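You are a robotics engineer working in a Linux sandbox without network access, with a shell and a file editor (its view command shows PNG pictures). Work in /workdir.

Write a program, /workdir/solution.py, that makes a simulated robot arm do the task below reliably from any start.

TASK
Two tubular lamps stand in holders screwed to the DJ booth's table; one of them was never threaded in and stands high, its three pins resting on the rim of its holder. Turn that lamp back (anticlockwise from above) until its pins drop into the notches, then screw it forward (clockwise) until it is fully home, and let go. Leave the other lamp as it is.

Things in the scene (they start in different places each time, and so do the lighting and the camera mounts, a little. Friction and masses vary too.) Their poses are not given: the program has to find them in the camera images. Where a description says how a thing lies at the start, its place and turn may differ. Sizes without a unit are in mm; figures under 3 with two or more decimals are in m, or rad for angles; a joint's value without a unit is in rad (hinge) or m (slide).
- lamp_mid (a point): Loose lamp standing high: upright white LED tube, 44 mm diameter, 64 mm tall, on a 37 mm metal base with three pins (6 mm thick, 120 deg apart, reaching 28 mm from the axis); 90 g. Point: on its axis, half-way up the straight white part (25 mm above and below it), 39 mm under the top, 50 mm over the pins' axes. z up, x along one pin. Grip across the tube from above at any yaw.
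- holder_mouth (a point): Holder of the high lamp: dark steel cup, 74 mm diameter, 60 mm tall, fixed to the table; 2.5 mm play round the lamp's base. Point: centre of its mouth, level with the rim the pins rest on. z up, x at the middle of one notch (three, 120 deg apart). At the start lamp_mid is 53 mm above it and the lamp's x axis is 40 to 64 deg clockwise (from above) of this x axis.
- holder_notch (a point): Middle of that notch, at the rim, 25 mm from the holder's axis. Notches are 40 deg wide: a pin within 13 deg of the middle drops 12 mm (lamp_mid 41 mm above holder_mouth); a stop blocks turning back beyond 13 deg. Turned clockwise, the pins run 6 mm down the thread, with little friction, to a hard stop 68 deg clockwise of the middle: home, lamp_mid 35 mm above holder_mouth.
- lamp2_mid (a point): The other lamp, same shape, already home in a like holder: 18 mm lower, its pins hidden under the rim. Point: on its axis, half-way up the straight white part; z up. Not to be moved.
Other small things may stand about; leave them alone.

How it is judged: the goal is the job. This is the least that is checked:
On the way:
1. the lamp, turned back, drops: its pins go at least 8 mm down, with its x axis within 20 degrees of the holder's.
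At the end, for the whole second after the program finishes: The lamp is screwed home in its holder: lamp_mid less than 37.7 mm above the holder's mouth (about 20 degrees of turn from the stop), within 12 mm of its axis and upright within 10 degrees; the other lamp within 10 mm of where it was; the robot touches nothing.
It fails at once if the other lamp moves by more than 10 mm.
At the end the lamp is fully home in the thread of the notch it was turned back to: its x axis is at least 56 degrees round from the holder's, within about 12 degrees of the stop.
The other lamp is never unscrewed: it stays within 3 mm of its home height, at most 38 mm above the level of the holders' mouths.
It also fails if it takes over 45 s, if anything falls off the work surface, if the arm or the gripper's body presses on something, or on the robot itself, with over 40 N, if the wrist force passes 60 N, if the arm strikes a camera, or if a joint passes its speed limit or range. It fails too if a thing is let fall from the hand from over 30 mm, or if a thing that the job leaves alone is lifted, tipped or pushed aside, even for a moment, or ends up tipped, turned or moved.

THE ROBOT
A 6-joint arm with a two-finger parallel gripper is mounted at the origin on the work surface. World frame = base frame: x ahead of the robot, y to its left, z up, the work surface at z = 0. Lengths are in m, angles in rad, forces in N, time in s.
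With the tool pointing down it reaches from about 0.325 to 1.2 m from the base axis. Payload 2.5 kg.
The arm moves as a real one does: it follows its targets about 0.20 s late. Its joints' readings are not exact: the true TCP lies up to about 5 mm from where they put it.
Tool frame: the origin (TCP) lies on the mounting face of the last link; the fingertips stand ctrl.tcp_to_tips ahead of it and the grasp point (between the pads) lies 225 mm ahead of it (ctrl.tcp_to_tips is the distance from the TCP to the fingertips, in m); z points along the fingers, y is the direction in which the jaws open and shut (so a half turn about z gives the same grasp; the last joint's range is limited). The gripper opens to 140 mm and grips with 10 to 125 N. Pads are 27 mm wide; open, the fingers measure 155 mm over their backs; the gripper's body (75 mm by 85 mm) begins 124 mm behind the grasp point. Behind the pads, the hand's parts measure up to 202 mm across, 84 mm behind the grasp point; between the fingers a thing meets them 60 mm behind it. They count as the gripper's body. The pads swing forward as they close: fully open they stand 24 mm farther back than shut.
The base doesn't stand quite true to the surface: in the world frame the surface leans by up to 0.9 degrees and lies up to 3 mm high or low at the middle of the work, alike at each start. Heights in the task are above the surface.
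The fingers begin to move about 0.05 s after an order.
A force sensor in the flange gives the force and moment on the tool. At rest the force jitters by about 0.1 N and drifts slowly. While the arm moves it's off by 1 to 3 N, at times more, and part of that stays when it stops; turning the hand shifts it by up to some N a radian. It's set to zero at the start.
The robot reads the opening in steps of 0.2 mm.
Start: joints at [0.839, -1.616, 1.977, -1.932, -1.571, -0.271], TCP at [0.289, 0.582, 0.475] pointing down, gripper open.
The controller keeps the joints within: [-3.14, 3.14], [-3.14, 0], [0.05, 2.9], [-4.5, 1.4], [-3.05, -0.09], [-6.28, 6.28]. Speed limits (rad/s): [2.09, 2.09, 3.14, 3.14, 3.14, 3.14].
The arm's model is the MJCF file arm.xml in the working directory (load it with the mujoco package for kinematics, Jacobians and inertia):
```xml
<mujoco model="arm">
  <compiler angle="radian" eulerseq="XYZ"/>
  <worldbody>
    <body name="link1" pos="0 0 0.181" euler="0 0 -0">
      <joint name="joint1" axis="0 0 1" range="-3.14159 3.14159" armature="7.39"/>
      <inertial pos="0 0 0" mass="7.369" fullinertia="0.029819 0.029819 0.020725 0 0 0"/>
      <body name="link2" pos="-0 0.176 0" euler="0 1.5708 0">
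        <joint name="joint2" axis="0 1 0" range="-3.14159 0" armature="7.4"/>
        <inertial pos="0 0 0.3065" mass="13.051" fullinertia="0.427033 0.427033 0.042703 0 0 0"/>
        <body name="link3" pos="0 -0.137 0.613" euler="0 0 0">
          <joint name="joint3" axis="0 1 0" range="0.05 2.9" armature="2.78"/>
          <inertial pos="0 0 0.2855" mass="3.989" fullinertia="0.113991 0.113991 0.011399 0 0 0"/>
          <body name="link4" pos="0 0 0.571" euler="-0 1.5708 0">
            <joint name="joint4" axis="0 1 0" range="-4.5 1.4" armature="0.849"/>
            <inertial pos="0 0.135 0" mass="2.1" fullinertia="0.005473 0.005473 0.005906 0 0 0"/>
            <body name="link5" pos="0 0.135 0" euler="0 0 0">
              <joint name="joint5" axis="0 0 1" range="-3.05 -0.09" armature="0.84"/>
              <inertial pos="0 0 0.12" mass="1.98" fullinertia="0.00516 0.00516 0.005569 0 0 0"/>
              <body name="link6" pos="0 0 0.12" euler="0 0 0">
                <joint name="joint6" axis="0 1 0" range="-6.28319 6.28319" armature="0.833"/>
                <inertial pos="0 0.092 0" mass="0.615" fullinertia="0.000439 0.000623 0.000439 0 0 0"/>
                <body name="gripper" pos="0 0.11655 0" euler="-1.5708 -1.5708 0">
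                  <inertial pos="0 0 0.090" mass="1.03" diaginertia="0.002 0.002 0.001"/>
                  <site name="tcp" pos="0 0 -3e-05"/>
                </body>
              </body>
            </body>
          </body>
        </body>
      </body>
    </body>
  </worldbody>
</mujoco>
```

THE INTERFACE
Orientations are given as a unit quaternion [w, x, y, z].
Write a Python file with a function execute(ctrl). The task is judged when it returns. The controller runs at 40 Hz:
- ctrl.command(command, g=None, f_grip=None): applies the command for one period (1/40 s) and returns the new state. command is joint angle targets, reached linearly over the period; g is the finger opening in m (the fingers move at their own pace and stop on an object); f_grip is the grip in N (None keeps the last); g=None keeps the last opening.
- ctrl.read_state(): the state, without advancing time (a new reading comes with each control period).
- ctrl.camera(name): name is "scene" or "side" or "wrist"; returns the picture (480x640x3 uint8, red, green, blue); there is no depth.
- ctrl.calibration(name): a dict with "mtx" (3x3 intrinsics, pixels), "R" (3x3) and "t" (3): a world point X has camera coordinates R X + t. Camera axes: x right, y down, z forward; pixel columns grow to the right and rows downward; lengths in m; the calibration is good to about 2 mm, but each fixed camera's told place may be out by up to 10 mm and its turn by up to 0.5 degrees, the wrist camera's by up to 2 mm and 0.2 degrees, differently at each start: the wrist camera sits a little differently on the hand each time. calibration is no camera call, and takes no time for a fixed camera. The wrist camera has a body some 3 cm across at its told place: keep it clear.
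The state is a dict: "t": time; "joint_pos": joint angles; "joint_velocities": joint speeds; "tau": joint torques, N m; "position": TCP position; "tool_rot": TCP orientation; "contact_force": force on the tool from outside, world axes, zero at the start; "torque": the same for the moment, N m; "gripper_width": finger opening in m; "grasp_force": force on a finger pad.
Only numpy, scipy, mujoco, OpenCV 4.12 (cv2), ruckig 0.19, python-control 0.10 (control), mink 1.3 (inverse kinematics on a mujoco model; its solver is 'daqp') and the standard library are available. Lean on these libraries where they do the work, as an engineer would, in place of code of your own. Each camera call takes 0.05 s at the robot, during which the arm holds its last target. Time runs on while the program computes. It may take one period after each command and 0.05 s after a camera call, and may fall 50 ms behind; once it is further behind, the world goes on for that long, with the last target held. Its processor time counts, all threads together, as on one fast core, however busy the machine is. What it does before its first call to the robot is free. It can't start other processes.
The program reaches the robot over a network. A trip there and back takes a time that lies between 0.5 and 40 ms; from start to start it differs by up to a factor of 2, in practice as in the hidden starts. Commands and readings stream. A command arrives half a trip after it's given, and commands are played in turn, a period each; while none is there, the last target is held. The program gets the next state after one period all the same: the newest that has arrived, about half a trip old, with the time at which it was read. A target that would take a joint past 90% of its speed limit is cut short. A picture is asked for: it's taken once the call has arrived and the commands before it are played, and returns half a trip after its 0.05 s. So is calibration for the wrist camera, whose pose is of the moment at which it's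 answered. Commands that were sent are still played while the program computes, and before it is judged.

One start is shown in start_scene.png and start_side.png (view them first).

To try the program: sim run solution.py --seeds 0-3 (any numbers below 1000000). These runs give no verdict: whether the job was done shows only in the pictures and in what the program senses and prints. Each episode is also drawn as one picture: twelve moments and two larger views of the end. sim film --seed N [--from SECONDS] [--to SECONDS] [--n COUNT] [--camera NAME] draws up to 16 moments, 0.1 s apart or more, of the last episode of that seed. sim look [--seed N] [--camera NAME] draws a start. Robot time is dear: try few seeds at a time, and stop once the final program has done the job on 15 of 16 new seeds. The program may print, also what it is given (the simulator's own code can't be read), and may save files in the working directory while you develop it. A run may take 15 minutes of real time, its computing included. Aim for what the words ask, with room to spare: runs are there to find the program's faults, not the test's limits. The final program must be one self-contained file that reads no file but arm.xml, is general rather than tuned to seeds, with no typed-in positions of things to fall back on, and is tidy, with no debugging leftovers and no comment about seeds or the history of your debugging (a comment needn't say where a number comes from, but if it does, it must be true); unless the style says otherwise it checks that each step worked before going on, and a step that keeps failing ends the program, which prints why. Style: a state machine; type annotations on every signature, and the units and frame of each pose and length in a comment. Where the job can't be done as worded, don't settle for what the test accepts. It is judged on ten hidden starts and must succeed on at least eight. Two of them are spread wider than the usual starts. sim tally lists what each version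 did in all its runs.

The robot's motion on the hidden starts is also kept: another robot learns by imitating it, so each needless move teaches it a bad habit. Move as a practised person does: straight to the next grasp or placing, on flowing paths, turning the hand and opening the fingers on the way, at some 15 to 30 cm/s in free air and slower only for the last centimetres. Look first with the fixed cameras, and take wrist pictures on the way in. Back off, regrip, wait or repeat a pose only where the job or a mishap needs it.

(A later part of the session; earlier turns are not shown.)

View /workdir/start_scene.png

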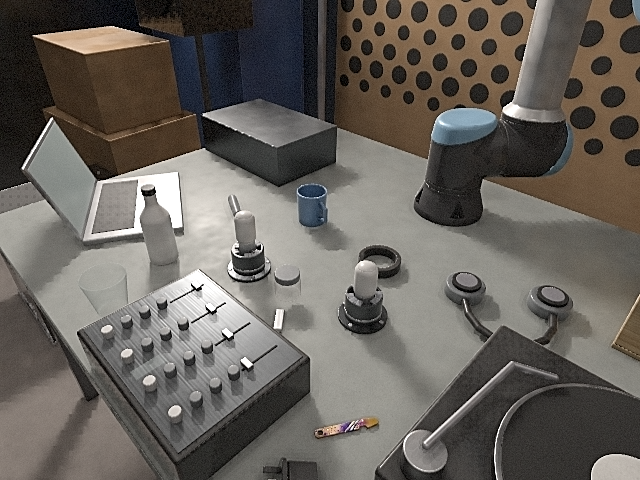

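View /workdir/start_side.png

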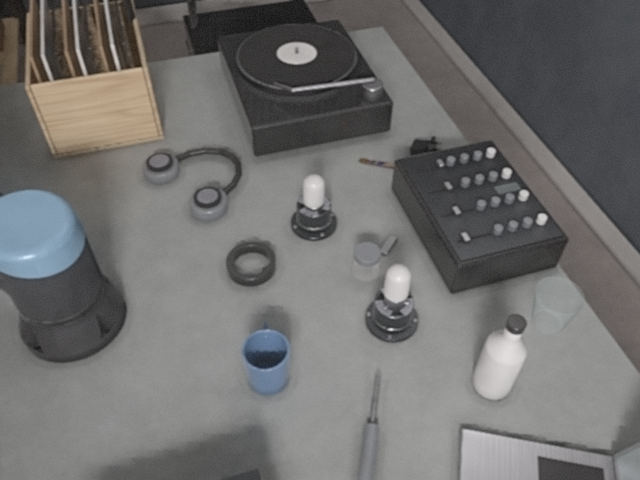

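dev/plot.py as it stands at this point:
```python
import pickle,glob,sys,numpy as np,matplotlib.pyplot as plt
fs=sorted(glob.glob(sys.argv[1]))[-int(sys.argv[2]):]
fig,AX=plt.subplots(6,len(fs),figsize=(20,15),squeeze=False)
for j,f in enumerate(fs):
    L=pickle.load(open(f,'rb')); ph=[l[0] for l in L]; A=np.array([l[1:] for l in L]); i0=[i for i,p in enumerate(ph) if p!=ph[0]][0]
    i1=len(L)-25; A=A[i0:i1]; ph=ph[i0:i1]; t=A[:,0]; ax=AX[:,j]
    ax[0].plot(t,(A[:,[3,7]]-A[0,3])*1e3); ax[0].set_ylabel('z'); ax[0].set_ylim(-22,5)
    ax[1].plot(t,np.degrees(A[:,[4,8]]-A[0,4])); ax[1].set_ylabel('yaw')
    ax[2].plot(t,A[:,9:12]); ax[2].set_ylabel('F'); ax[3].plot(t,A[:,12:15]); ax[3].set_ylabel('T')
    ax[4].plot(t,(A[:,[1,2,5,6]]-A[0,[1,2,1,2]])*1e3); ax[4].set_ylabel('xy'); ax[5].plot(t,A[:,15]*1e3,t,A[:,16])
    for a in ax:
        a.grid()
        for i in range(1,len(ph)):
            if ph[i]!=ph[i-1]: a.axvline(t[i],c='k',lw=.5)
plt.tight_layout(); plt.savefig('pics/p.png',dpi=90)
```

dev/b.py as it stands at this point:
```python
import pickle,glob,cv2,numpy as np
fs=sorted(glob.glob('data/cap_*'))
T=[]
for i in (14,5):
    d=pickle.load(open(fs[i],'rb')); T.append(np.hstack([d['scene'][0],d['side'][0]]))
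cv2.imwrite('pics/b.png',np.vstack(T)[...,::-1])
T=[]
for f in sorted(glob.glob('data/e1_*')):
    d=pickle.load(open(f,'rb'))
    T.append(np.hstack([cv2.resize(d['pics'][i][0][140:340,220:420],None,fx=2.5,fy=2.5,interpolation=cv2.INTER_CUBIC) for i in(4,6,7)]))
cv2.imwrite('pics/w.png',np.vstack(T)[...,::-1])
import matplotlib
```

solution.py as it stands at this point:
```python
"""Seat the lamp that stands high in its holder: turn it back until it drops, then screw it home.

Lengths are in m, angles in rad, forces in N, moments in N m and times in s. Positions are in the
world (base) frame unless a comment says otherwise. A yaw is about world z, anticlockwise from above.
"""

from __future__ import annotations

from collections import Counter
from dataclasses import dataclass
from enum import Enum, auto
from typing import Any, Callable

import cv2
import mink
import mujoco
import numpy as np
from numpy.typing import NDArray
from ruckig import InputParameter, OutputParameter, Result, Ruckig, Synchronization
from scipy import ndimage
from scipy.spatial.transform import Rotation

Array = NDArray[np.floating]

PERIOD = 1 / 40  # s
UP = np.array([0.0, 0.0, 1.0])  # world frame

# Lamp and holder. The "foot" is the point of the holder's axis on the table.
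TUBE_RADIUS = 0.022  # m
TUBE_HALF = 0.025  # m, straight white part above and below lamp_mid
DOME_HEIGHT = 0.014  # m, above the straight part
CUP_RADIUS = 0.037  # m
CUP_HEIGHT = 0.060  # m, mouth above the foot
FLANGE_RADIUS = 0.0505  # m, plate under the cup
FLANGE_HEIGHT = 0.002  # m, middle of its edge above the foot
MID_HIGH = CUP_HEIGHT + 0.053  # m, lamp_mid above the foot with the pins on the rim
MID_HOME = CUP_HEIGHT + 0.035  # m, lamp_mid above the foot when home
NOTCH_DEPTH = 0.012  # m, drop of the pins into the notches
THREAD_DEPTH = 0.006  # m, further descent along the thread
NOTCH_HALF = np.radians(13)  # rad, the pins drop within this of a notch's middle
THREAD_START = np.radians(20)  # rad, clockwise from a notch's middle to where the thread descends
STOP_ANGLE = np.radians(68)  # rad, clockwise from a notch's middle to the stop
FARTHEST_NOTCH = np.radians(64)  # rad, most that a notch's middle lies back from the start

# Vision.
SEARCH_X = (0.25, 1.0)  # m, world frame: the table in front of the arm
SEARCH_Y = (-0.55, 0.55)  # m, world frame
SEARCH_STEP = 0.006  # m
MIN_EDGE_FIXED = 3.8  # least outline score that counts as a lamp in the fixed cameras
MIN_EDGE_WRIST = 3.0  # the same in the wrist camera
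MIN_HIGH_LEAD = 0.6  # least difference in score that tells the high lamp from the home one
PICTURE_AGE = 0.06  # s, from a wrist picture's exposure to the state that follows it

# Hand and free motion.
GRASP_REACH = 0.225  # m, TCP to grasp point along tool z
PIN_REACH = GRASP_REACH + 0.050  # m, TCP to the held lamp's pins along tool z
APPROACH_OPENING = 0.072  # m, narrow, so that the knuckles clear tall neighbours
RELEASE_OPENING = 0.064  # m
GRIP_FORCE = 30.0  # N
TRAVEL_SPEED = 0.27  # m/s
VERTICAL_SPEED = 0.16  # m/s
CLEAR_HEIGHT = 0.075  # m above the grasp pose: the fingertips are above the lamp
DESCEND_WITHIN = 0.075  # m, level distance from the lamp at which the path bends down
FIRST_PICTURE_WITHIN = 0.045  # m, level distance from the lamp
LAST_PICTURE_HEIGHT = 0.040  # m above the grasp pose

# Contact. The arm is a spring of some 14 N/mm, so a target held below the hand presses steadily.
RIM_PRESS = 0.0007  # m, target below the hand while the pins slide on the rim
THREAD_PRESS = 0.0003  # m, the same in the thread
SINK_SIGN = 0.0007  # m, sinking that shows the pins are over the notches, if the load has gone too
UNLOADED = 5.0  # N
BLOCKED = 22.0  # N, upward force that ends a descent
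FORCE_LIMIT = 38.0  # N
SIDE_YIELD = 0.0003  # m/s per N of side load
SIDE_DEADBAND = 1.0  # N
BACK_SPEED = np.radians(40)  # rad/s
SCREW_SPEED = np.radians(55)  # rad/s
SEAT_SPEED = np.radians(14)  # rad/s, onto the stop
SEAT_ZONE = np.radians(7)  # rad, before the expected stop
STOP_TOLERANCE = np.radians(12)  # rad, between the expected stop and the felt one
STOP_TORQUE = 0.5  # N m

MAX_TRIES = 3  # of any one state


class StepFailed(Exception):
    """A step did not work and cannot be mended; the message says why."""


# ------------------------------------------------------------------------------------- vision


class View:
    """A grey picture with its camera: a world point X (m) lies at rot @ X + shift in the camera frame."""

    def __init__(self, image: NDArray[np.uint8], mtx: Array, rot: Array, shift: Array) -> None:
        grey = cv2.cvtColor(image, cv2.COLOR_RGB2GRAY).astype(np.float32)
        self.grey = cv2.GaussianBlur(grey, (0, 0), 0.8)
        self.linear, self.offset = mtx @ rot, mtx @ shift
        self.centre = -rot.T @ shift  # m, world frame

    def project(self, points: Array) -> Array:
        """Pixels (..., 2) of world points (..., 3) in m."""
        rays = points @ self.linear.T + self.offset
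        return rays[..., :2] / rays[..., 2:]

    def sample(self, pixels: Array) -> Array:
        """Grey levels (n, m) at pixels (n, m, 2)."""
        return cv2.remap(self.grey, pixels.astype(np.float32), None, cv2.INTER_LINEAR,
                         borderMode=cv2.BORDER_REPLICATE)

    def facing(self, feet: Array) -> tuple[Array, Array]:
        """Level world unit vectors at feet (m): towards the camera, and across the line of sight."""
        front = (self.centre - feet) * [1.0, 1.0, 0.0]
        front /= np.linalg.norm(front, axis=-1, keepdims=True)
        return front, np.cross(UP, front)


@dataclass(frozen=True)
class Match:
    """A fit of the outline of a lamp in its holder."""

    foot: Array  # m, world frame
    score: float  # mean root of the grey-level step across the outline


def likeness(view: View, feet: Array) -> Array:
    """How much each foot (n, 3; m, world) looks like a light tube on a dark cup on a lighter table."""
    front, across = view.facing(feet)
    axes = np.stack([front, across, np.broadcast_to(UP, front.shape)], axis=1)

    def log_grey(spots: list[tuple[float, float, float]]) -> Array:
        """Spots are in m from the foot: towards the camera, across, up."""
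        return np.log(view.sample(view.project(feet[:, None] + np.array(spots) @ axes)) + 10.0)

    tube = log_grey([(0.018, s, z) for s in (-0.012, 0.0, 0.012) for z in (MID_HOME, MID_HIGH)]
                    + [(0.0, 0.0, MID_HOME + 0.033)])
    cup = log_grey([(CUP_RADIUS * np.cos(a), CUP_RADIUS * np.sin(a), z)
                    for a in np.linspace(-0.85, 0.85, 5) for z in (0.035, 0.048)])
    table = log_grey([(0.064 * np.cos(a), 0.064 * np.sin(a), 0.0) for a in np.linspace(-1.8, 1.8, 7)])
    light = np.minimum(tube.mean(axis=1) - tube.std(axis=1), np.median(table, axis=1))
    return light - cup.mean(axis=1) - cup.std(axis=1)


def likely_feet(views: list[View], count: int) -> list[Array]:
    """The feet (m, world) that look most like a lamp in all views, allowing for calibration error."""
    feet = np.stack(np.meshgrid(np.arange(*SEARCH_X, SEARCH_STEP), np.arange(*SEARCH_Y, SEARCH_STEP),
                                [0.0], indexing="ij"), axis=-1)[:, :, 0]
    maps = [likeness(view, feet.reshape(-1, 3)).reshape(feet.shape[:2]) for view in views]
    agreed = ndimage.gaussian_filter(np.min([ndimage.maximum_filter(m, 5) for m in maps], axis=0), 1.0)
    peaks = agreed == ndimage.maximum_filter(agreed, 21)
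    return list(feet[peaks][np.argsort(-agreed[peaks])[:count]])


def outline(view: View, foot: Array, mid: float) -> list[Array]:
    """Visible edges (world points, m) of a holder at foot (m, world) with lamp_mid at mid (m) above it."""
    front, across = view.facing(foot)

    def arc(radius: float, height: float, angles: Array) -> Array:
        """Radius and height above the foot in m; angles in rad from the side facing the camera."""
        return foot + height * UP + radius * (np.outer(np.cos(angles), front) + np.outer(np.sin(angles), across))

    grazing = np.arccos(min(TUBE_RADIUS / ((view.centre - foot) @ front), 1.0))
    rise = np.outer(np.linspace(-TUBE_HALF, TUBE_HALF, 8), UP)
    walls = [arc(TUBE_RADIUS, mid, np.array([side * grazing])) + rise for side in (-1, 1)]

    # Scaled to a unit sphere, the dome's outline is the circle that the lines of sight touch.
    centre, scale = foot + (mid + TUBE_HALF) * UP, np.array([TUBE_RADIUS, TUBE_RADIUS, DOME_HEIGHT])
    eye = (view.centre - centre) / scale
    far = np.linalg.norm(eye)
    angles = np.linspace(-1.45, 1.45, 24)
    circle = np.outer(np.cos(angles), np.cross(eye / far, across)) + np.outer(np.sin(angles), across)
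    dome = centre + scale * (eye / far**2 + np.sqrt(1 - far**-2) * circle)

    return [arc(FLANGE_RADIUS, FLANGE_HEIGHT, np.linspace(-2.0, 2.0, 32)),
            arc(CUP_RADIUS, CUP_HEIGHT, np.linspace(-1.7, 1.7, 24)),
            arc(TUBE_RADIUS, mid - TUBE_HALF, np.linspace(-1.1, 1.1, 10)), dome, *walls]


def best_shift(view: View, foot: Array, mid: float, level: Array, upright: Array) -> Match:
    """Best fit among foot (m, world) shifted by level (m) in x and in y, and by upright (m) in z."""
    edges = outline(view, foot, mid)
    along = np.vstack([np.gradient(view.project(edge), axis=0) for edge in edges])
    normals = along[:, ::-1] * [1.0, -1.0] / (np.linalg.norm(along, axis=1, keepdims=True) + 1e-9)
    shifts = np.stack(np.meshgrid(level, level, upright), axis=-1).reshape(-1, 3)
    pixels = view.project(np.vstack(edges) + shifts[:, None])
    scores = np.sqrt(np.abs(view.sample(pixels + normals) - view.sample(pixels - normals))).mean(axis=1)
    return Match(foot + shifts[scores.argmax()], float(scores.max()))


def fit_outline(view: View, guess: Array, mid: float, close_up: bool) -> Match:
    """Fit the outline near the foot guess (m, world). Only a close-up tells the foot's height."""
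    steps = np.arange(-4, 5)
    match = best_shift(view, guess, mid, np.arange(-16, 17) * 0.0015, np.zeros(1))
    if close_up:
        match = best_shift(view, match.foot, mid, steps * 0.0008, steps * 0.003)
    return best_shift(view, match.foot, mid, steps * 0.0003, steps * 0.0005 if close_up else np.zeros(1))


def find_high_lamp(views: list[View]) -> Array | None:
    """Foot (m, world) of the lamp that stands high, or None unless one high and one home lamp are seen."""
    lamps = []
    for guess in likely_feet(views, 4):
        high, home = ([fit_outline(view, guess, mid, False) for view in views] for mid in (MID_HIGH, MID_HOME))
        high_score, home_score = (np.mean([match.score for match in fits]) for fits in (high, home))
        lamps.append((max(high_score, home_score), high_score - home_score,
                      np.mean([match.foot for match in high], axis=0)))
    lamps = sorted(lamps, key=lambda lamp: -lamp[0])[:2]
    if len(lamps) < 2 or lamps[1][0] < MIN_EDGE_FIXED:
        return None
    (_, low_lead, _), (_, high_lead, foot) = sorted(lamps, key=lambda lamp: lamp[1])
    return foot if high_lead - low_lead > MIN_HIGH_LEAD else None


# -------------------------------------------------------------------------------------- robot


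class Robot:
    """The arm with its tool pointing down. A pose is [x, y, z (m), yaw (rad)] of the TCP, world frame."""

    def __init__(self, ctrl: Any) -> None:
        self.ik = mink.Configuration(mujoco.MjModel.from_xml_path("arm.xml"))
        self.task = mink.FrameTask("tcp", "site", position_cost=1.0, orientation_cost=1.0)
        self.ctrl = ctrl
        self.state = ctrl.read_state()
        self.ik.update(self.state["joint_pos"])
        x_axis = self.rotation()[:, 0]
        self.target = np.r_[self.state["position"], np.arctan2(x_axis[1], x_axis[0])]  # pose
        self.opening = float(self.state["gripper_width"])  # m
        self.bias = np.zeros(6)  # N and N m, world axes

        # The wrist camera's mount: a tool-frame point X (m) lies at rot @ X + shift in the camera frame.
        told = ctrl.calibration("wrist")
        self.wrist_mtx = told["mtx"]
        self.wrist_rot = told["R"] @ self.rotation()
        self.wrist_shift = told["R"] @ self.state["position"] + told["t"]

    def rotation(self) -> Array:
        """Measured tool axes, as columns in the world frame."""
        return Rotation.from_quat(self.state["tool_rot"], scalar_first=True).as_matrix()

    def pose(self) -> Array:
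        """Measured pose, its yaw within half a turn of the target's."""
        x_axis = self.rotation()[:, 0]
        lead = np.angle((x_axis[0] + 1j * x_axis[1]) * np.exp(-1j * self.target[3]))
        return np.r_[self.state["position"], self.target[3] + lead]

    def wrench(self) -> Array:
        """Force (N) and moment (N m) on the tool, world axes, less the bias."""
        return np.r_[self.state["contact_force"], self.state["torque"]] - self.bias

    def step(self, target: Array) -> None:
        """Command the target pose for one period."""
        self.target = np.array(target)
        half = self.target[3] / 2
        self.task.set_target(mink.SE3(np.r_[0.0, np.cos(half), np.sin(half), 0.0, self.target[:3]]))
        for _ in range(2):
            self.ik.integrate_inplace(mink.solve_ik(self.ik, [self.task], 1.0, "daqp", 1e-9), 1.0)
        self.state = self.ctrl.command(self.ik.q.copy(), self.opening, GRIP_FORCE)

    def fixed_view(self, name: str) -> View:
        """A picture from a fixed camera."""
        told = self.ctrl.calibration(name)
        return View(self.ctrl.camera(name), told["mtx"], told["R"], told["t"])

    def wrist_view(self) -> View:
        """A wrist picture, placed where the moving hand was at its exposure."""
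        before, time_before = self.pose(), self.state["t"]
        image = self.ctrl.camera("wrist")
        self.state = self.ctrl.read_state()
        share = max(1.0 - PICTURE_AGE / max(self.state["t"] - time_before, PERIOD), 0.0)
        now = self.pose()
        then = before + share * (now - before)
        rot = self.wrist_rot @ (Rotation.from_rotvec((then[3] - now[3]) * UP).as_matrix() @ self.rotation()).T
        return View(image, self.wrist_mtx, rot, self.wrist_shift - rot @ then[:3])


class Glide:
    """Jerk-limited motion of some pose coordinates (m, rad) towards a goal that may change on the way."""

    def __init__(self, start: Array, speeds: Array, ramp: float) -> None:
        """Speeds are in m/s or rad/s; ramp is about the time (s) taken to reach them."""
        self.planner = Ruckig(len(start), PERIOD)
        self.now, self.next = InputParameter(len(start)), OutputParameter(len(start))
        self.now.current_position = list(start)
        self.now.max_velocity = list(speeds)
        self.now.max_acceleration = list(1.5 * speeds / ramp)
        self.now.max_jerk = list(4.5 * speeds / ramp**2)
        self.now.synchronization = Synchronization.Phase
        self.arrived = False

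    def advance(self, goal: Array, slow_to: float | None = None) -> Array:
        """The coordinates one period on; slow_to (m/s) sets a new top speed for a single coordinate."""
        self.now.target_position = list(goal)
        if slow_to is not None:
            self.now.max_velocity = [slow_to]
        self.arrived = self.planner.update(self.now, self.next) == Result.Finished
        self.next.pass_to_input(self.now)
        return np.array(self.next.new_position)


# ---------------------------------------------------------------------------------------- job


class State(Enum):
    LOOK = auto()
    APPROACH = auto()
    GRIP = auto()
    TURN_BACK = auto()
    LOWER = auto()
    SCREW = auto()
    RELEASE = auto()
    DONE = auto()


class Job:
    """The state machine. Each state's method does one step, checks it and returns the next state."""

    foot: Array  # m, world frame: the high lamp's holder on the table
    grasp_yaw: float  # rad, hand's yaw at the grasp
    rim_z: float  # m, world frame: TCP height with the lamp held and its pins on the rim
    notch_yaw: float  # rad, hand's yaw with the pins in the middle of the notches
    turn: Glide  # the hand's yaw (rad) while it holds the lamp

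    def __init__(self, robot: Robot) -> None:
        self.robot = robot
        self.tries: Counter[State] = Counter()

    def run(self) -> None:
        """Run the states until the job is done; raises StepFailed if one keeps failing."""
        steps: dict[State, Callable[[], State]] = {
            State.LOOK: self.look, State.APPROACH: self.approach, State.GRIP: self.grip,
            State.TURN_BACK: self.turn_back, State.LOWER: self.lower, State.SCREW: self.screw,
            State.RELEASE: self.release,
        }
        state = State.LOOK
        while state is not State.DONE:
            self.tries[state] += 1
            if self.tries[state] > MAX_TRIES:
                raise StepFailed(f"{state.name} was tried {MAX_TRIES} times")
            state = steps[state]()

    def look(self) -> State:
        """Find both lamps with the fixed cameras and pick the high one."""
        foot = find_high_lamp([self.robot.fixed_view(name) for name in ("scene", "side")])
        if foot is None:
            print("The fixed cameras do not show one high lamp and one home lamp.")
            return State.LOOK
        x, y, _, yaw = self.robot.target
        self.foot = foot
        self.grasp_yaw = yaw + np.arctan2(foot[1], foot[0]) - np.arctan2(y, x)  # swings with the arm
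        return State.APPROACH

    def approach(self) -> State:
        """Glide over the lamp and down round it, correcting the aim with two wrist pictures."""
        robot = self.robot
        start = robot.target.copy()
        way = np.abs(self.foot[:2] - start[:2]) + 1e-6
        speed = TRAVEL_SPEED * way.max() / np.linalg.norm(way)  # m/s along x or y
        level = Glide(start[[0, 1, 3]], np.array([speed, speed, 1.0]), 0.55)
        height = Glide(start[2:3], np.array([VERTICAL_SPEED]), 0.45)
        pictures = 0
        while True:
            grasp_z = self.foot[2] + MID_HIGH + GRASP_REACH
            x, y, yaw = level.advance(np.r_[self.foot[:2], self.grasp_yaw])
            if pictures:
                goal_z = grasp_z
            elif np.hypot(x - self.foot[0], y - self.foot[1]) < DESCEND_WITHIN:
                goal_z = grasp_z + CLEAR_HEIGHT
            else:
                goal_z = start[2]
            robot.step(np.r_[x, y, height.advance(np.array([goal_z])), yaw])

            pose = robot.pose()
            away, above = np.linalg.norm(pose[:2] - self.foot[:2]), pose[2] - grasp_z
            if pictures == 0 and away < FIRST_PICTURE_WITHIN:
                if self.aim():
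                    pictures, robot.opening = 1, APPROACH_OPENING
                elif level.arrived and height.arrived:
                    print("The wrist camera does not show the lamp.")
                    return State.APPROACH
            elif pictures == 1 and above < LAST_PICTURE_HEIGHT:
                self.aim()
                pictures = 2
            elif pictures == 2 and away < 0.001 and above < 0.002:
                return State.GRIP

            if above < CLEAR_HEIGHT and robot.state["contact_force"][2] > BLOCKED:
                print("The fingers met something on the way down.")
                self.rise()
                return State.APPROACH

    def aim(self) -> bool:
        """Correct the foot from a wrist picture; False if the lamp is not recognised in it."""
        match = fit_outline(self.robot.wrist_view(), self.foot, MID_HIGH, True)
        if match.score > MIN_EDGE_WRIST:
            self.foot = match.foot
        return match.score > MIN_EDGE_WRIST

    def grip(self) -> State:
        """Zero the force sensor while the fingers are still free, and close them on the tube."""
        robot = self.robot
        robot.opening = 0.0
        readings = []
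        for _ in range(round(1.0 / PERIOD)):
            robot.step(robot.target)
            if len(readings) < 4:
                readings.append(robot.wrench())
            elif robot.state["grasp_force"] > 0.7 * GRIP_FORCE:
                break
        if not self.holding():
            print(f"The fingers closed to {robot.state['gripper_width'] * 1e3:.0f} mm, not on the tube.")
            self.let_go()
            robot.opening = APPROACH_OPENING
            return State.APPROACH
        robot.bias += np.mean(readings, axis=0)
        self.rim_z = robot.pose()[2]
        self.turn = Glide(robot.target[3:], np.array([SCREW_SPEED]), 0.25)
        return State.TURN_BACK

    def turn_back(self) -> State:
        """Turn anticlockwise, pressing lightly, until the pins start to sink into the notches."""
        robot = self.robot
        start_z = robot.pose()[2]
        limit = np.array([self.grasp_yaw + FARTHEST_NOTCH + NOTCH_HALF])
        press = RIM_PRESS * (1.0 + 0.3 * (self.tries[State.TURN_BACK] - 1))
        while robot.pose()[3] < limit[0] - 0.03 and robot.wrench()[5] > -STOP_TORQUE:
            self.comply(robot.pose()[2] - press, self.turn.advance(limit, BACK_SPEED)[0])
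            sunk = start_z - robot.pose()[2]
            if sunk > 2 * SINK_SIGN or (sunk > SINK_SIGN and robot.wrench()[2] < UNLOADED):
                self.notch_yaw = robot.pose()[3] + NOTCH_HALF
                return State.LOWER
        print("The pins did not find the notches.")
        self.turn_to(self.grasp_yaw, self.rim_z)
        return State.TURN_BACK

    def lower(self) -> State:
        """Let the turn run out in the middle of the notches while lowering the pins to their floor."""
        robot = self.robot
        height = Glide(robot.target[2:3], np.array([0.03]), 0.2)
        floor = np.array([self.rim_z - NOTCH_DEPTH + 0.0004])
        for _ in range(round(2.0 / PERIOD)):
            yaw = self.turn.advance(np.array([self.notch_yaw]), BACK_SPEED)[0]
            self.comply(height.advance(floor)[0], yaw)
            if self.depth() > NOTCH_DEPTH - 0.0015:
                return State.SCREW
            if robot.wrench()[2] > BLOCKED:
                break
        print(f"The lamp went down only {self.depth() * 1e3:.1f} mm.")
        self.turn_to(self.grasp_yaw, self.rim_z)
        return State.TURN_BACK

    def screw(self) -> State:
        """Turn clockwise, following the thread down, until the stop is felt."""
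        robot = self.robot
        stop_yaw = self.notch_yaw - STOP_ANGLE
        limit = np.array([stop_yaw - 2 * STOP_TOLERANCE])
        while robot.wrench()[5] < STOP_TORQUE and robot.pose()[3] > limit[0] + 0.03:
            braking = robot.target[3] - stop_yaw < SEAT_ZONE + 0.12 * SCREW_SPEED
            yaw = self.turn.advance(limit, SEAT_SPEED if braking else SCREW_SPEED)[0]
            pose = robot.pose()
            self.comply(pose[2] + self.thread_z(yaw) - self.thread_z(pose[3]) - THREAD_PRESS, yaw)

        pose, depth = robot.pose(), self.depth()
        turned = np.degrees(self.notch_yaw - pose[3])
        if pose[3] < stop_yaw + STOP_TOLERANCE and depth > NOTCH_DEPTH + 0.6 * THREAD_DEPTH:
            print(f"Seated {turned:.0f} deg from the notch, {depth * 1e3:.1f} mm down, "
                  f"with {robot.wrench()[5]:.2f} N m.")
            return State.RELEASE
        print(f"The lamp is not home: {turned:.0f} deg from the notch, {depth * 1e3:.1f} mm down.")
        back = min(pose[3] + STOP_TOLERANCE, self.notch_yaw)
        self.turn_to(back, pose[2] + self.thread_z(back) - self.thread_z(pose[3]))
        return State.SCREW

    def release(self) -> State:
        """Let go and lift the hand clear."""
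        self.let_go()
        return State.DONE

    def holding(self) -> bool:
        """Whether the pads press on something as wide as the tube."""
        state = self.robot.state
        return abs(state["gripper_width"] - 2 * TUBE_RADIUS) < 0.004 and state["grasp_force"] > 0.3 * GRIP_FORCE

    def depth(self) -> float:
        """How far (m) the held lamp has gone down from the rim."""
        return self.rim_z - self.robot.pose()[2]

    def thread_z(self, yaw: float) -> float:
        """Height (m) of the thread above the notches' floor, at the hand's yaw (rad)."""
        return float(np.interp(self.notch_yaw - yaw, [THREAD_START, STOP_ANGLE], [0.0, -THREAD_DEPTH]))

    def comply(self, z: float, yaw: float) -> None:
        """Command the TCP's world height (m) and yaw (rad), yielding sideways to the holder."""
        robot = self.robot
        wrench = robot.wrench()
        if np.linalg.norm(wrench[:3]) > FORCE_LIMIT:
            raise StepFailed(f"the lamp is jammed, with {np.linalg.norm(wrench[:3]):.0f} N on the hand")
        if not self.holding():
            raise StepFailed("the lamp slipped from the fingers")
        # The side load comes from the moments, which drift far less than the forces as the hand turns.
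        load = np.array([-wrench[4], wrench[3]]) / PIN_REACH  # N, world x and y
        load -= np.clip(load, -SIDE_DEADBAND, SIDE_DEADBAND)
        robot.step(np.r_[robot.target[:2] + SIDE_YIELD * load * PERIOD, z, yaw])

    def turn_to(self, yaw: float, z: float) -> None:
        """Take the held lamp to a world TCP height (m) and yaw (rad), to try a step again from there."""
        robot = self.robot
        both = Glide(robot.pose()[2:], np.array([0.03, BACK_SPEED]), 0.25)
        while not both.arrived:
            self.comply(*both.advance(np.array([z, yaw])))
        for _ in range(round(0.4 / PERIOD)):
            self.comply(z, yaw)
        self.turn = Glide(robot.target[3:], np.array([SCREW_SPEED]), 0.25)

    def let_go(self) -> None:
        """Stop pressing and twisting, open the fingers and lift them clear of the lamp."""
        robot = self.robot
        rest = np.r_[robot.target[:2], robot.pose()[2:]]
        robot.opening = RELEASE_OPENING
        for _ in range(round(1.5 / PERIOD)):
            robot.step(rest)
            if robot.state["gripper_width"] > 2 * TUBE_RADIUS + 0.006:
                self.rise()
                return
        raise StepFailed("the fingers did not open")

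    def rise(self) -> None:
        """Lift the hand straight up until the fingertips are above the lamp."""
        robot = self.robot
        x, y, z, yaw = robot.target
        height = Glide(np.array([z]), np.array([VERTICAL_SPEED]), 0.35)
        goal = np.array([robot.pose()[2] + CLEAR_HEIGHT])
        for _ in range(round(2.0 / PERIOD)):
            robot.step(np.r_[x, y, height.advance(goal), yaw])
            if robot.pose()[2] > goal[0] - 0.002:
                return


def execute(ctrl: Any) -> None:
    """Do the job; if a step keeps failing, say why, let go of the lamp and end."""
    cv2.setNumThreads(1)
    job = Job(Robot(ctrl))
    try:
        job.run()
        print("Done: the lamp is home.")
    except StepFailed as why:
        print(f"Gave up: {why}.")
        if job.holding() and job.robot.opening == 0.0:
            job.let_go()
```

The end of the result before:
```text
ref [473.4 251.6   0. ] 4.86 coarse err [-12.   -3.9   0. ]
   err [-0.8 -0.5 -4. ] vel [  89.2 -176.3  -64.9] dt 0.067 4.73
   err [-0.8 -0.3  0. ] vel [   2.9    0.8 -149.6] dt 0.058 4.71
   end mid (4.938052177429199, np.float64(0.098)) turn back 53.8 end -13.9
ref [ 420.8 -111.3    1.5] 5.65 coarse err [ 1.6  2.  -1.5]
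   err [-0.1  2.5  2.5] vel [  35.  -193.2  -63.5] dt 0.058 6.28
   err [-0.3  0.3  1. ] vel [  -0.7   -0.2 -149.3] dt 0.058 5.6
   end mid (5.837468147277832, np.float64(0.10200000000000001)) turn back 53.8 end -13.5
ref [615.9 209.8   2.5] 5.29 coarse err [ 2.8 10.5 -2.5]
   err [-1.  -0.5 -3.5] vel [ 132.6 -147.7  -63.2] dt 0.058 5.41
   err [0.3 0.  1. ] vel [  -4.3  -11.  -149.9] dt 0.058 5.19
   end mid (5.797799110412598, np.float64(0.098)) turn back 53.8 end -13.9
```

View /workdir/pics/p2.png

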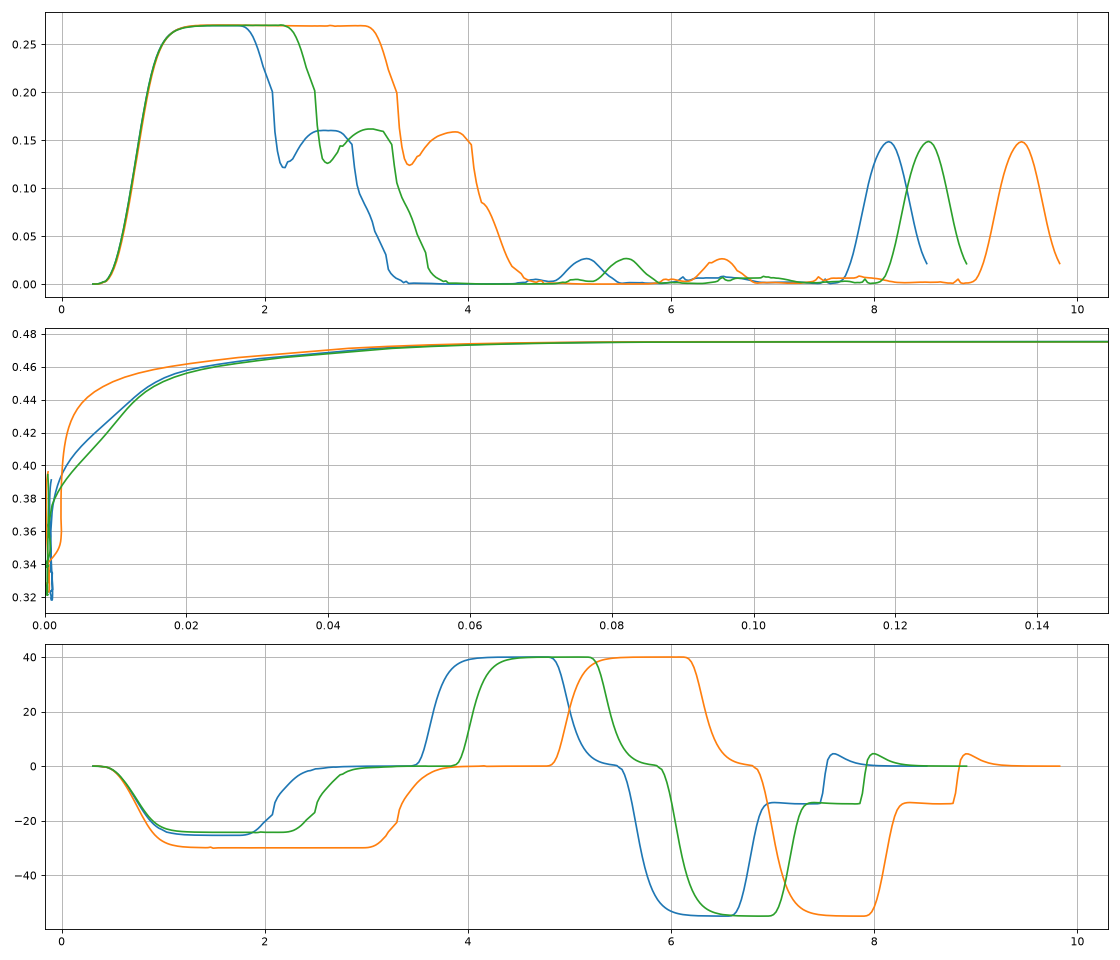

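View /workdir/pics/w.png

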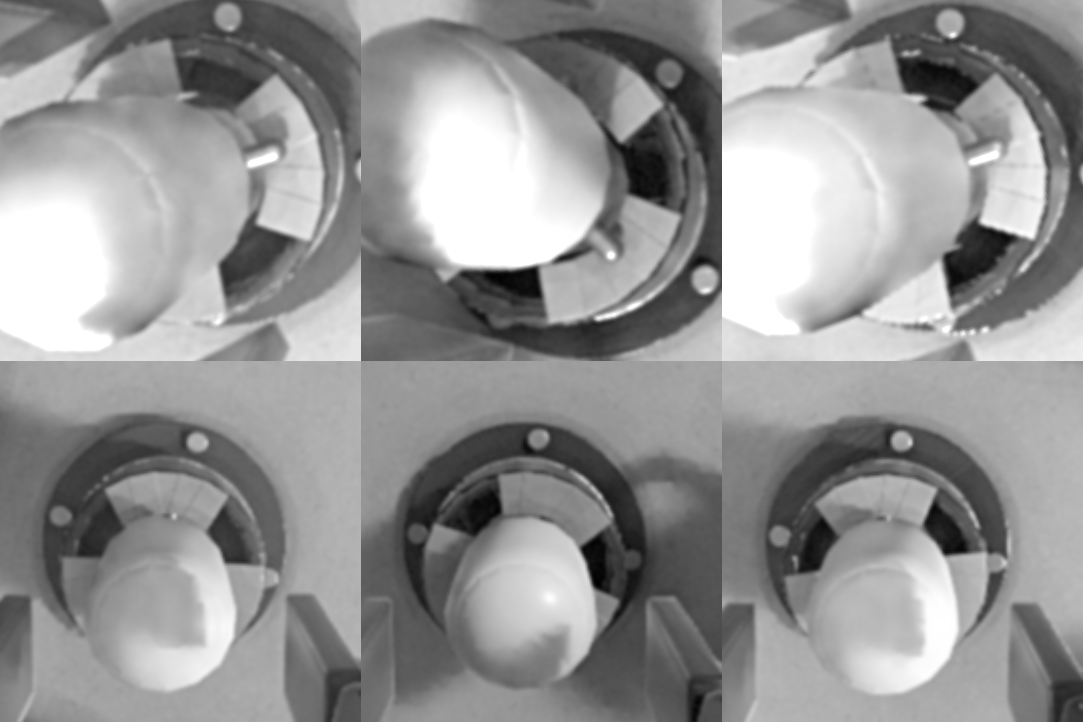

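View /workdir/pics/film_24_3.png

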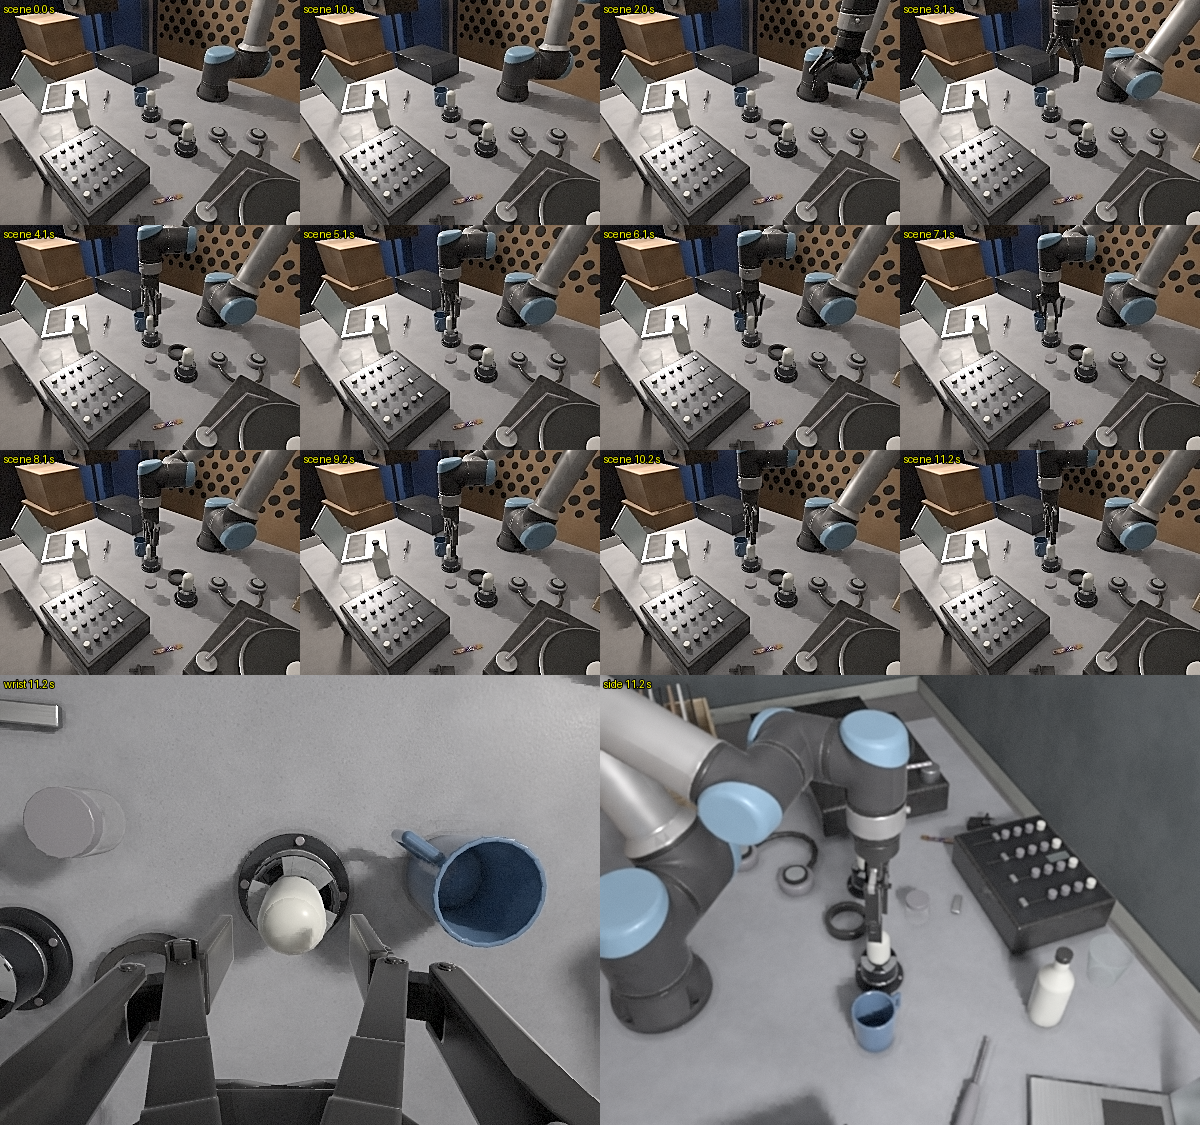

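```bash
cd /workdir; python - <<'E'
s=open('solution.py').read()
def rep(a,b):
    global s
    assert s.count(a)==1,(s.count(a),a); s=s.replace(a,b)
rep('''        self.grey = cv2.GaussianBlur(grey, (0, 0), 0.8)
''','''        self.grey = cv2.GaussianBlur(grey * (MEAN_GREY / grey.mean()), (0, 0), 0.8)
''')
rep('MIN_EDGE_FIXED = 3.8 ','MEAN_GREY = 110.0  # every picture is scaled to this brightness\nMIN_EDGE_FIXED = 3.6 ')
rep('likely_feet(views, 4)','likely_feet(views, 6)')
rep('''    lamps = []
''','''    lamps = []  # (best score, lead of the high outline over the home one, foot)
''')
rep('''    steps = np.arange(-4, 5)
    match = best_shift(view, guess, mid, np.arange(-16, 17) * 0.0015, np.zeros(1))''','''    steps = np.arange(-4, 5)  # times a spacing in m, from coarse to fine
    match = best_shift(view, guess, mid, np.arange(-16, 17) * 0.0015, np.zeros(1))''')
rep('''    def advance(self, goal: Array, slow_to: float | None = None) -> Array:
        """The coordinates one period on; slow_to (m/s) sets a new top speed for a single coordinate."""
        self.now.target_position = list(goal)
        if slow_to is not None:
            self.now.max_velocity = [slow_to]
''','''    def advance(self, goal: Array, end_speed: float = 0.0) -> Array:
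        """The coordinates one period on, heading to pass the goal at end_speed (m/s or rad/s)."""
        self.now.target_position = list(goal)
        self.now.target_velocity = [end_speed] * len(goal)
''')
rep('''    turn: Glide  # the hand's yaw (rad) while it holds the lamp''','''    turn: Glide  # the hand's yaw (rad) while turning back''')
rep('''        pictures = 0
        while True:
            grasp_z = self.foot[2] + MID_HIGH + GRASP_REACH
''','''        pictures = 0
        for _ in periods(10.0):
            grasp_z = self.foot[2] + MID_HIGH + GRASP_REACH  # m, world frame, of the TCP
''')
rep('''pose[2] - grasp_z
''','''pose[2] - grasp_z  # m
''')
rep('''            elif pictures == 2 and away < 0.001 and above < 0.002:''','''            elif pictures == 2 and np.hypot(away, above) < ARRIVED:''')
rep('''                self.rise()
                return State.APPROACH

''','''                self.rise()
                return State.APPROACH
        raise StepFailed("the hand did not reach the lamp")

''')
rep('range(round(1.0 / PERIOD))','periods(1.0)'); rep('range(round(0.4 / PERIOD))','periods(0.4)'); rep('range(round(1.5 / PERIOD))','periods(1.5)')
s=s.replace('range(round(2.0 / PERIOD))','periods(2.0)')
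rep('''class Robot:
''','''def periods(duration: float) -> range:
    """The control periods in a duration (s)."""
    return range(round(duration / PERIOD))


class Robot:
''')
rep('''        self.rim_z = robot.pose()[2]
        self.turn = Glide(robot.target[3:], np.array([SCREW_SPEED]), 0.25)
''','''        self.rim_z = robot.pose()[2]
''')
rep('''        start_z = robot.pose()[2]
        limit = np.array([self.grasp_yaw + FARTHEST_NOTCH + NOTCH_HALF])
        press = RIM_PRESS * (1.0 + 0.3 * (self.tries[State.TURN_BACK] - 1))
        while robot.pose()[3] < limit[0] - 0.03 and robot.wrench()[5] > -STOP_TORQUE:
            self.comply(robot.pose()[2] - press, self.turn.advance(limit, BACK_SPEED)[0])
            sunk = start_z - robot.pose()[2]
            if sunk > 2 * SINK_SIGN or (sunk > SINK_SIGN and robot.wrench()[2] < UNLOADED):
                self.notch_yaw = robot.pose()[3] + NOTCH_HALF
                return State.LOWER
''','''        start_z = robot.pose()[2]  # m, world frame
        limit = self.grasp_yaw + FARTHEST_NOTCH + NOTCH_HALF  # rad
        press = RIM_PRESS * (1.0 + 0.3 * (self.tries[State.TURN_BACK] - 1))  # m, firmer at each try
        self.turn = Glide(robot.target[3:], np.array([BACK_SPEED]), 0.22)
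        while not self.turn.arrived and robot.wrench()[5] > -STOP_TORQUE:
            self.comply(robot.pose()[2] - press, self.turn.advance(np.array([limit]))[0])
            sunk = start_z - robot.pose()[2]  # m
            if sunk > 2 * SINK_SIGN or (sunk > SINK_SIGN and robot.wrench()[2] < UNLOADED):
                self.notch_yaw = robot.pose()[3] + NOTCH_HALF
                return State.LOWER
''')
rep('''np.array([0.03]), 0.2)
        floor = np.array([self.rim_z - NOTCH_DEPTH + 0.0004])
''','''np.array([LOWER_SPEED]), 0.2)
        floor = np.array([self.rim_z - NOTCH_DEPTH + FLOOR_GAP])  # m, world frame, of the TCP
''')
rep("np.array([self.notch_yaw]), BACK_SPEED)[0]","np.array([self.notch_yaw]))[0]")
rep("NOTCH_DEPTH - 0.0015:","DROPPED:")
rep('''        stop_yaw = self.notch_yaw - STOP_ANGLE
        limit = np.array([stop_yaw - 2 * STOP_TOLERANCE])
        while robot.wrench()[5] < STOP_TORQUE and robot.pose()[3] > limit[0] + 0.03:
            braking = robot.target[3] - stop_yaw < SEAT_ZONE + 0.12 * SCREW_SPEED
            yaw = self.turn.advance(limit, SEAT_SPEED if braking else SCREW_SPEED)[0]
''','''        stop_yaw = self.notch_yaw - STOP_ANGLE  # rad
        turn = Glide(robot.target[3:], np.array([SCREW_SPEED]), 0.25)
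        while robot.wrench()[5] < STOP_TORQUE and robot.target[3] > stop_yaw - 2 * STOP_TOLERANCE:
            if robot.target[3] > stop_yaw + SEAT_ZONE:
                yaw = turn.advance(np.array([stop_yaw + SEAT_ZONE]), -SEAT_SPEED)[0]
            else:
                yaw = robot.target[3] - SEAT_SPEED * PERIOD
''')
rep("depth > NOTCH_DEPTH + 0.6 * THREAD_DEPTH:","depth > SEATED:")
rep("self.notch_yaw)\n        self.turn_to(back","self.notch_yaw)  # rad\n        self.turn_to(back")
rep('''        return abs(state["gripper_width"] - 2 * TUBE_RADIUS) < 0.004 and state["grasp_force"] > 0.3 * GRIP_FORCE''',
'''        return (abs(state["gripper_width"] - 2 * TUBE_RADIUS) < WIDTH_TOLERANCE
                and state["grasp_force"] > 0.3 * GRIP_FORCE)''')
rep("np.array([0.03, BACK_SPEED])","np.array([LOWER_SPEED, BACK_SPEED])")
rep('''            self.comply(z, yaw)
        self.turn = Glide(robot.target[3:], np.array([SCREW_SPEED]), 0.25)
''','''            self.comply(z, yaw)
''')
rep('''        rest = np.r_[robot.target[:2], robot.pose()[2:]]
''','''        rest = (robot.target + robot.pose()) / 2  # pose, about where the lagging hand comes to rest
''')
rep("2 * TUBE_RADIUS + 0.006","2 * TUBE_RADIUS + 2 * WIDTH_TOLERANCE")
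rep('''np.array([robot.pose()[2] + CLEAR_HEIGHT])
''','''np.array([robot.pose()[2] + CLEAR_HEIGHT])  # m, world frame
''')
rep("goal[0] - 0.002","goal[0] - ARRIVED")
rep('''GRIP_FORCE = 30.0''','''WIDTH_TOLERANCE = 0.004  # m, of the opening round the tube
GRIP_FORCE = 30.0''')
rep('''LAST_PICTURE_HEIGHT = 0.040  # m above the grasp pose
''','''LAST_PICTURE_HEIGHT = 0.040  # m above the grasp pose
ARRIVED = 0.002  # m from a goal
''')
rep('''UNLOADED = 5.0''','''FLOOR_GAP = 0.0004  # m, left under the pins when lowering them
DROPPED = 0.0105  # m below the rim, from which screwing may start
SEATED = 0.016  # m below the rim, least that counts as home
LOWER_SPEED = 0.03  # m/s
UNLOADED = 5.0''')
rep("SEAT_ZONE = np.radians(7)","SEAT_ZONE = np.radians(5)")
open('solution.py','w').write(s)
E
cat > dev/stress.py <<'E'
import sys; sys.path.insert(0,'.')
import solution as S,pickle,glob,numpy as np,cv2
rng=np.random.default_rng(0)
D=[pickle.load(open(f,'rb')) for f in sorted(glob.glob('data/cap_*'))]
def run(d,f=lambda im,c,ref:im,dt=0,ref=None):
    vs=[]
    for n in('scene','side'):
        im,c=d[n]; e=rng.normal(size=3); vs.append(S.View(f(im.copy(),c,ref),c['mtx'],c['R'],c['t']+dt*e/np.linalg.norm(e)))
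    return S.find_high_lamp(vs)
ref=[run(d) for d in D]
def occl(im,c,r):
    p=c['mtx']@(c['R']@(r+np.r_[rng.choice([-.05,.05]),0,0])+c['t']); cv2.circle(im,tuple((p[:2]/p[2]).astype(int).tolist()),16,(60,70,90),-1); return im
for name,kw in dict(dark=dict(f=lambda im,c,r:np.clip(im*.4+rng.normal(0,3,im.shape),0,255).astype(np.uint8)),bright=dict(f=lambda im,c,r:np.clip(im*1.5,0,255).astype(np.uint8)),blur=dict(f=lambda im,c,r:cv2.GaussianBlur(im,(0,0),1.2)),calib=dict(dt=.012),occl=dict(f=occl)).items():
    o=[run(d,ref=r,**kw) for d,r in zip(D,ref)]
    print(name,[None if a is None else int(np.linalg.norm(a-r)*1e3) for a,r in zip(o,ref)])
E
python dev/stress.py
cat solution.py dev/wrap_tail.py > dev/logged.py; sim run dev/logged.py --seeds 12,14,5 | grep -v drawn; python dev/plot.py 'data/r_*' 3; python dev/an.py 3
```

View /workdir/pics/p.png

```text
dark [0, 0, 0, 0, 0, 0, 0, 0, 0, 0, 0, 0, 0, 0, 0, 0]
bright [0, 0, 0, 0, 0, 0, 0, 0, 0, 0, 0, 0, 0, 0, 0, 0]
blur [0, 0, 0, 0, 0, 0, 0, 0, 0, 0, 0, 0, 0, 0, 0, 0]
calib [10, 5, 2, 14, 5, 3, 10, 6, 2, 7, 11, 10, 11, 5, 13, 3]
occl [0, 0, 0, 0, 0, 0, 0, 0, 0, 0, 0, 0, 0, 0, 0, 0]
seed 12: ran (11.1 s, 0.14 s of it while the program computed)
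  peaks (forces smoothed over 0.04 s; joint_speed as a share of its limit): {'wrist_N': 10.44, 'joint_speed': 0.31}
  printed:
    Seated 67 deg from the notch, 17.5 mm down, with 0.63 N m.
    Done: the lamp is home.
seed 14: ran (11.41 s, 0.13 s of it while the program computed)
  peaks (forces smoothed over 0.04 s; joint_speed as a share of its limit): {'wrist_N': 9.33, 'joint_speed': 0.3}
  printed:
    Seated 67 deg from the notch, 17.5 mm down, with 0.52 N m.
    Done: the lamp is home.
seed 5: ran (11.77 s, 0.14 s of it while the program computed)
  peaks (forces smoothed over 0.04 s; joint_speed as a share of its limit): {'wrist_N': 10.6, 'joint_speed': 0.3}
  printed:
    Seated 70 deg from the notch, 17.3 mm down, with 0.58 N m.
    Done: the lamp is home.
3 run
ref [ 535.9 -255.5   -0.5] 3.9 coarse err [0.9 7.  0.5]
   err [0.6 0.7 2.5] vel [  54.9 -190.1  -63.9] dt 0.058 4.78
   err [ 1.4 -0.8  4.5] vel [  -0.4   -2.5 -146.7] dt 0.058 4.0
   end mid (4.528921604156494, np.float64(0.093)) turn back 48.5 end -20.1
ref [463.  -71.1   2.5] 4.68 coarse err [-5.8  8.  -2.5]
   err [0. 2. 3.] vel [  49.1 -196.2  -63.3] dt 0.058 4.65
   err [0. 0. 1.] vel [   1.3   -2.4 -146.4] dt 0.067 4.94
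   end mid (5.149639129638672, np.float64(0.098)) turn back 61.5 end -7.4
ref [ 586.2 -196.4    1.5] 5.33 coarse err [-3.3  1.3 -1.5]
   err [-0.3  1.8  3. ] vel [  66.7 -181.2  -74.4] dt 0.058 5.64
   err [0.  0.3 1.5] vel [   0.3   -0.3 -149.1] dt 0.058 5.49
   end mid (5.655335426330566, np.float64(0.10200000000000001)) turn back 56.5 end -15.2
```

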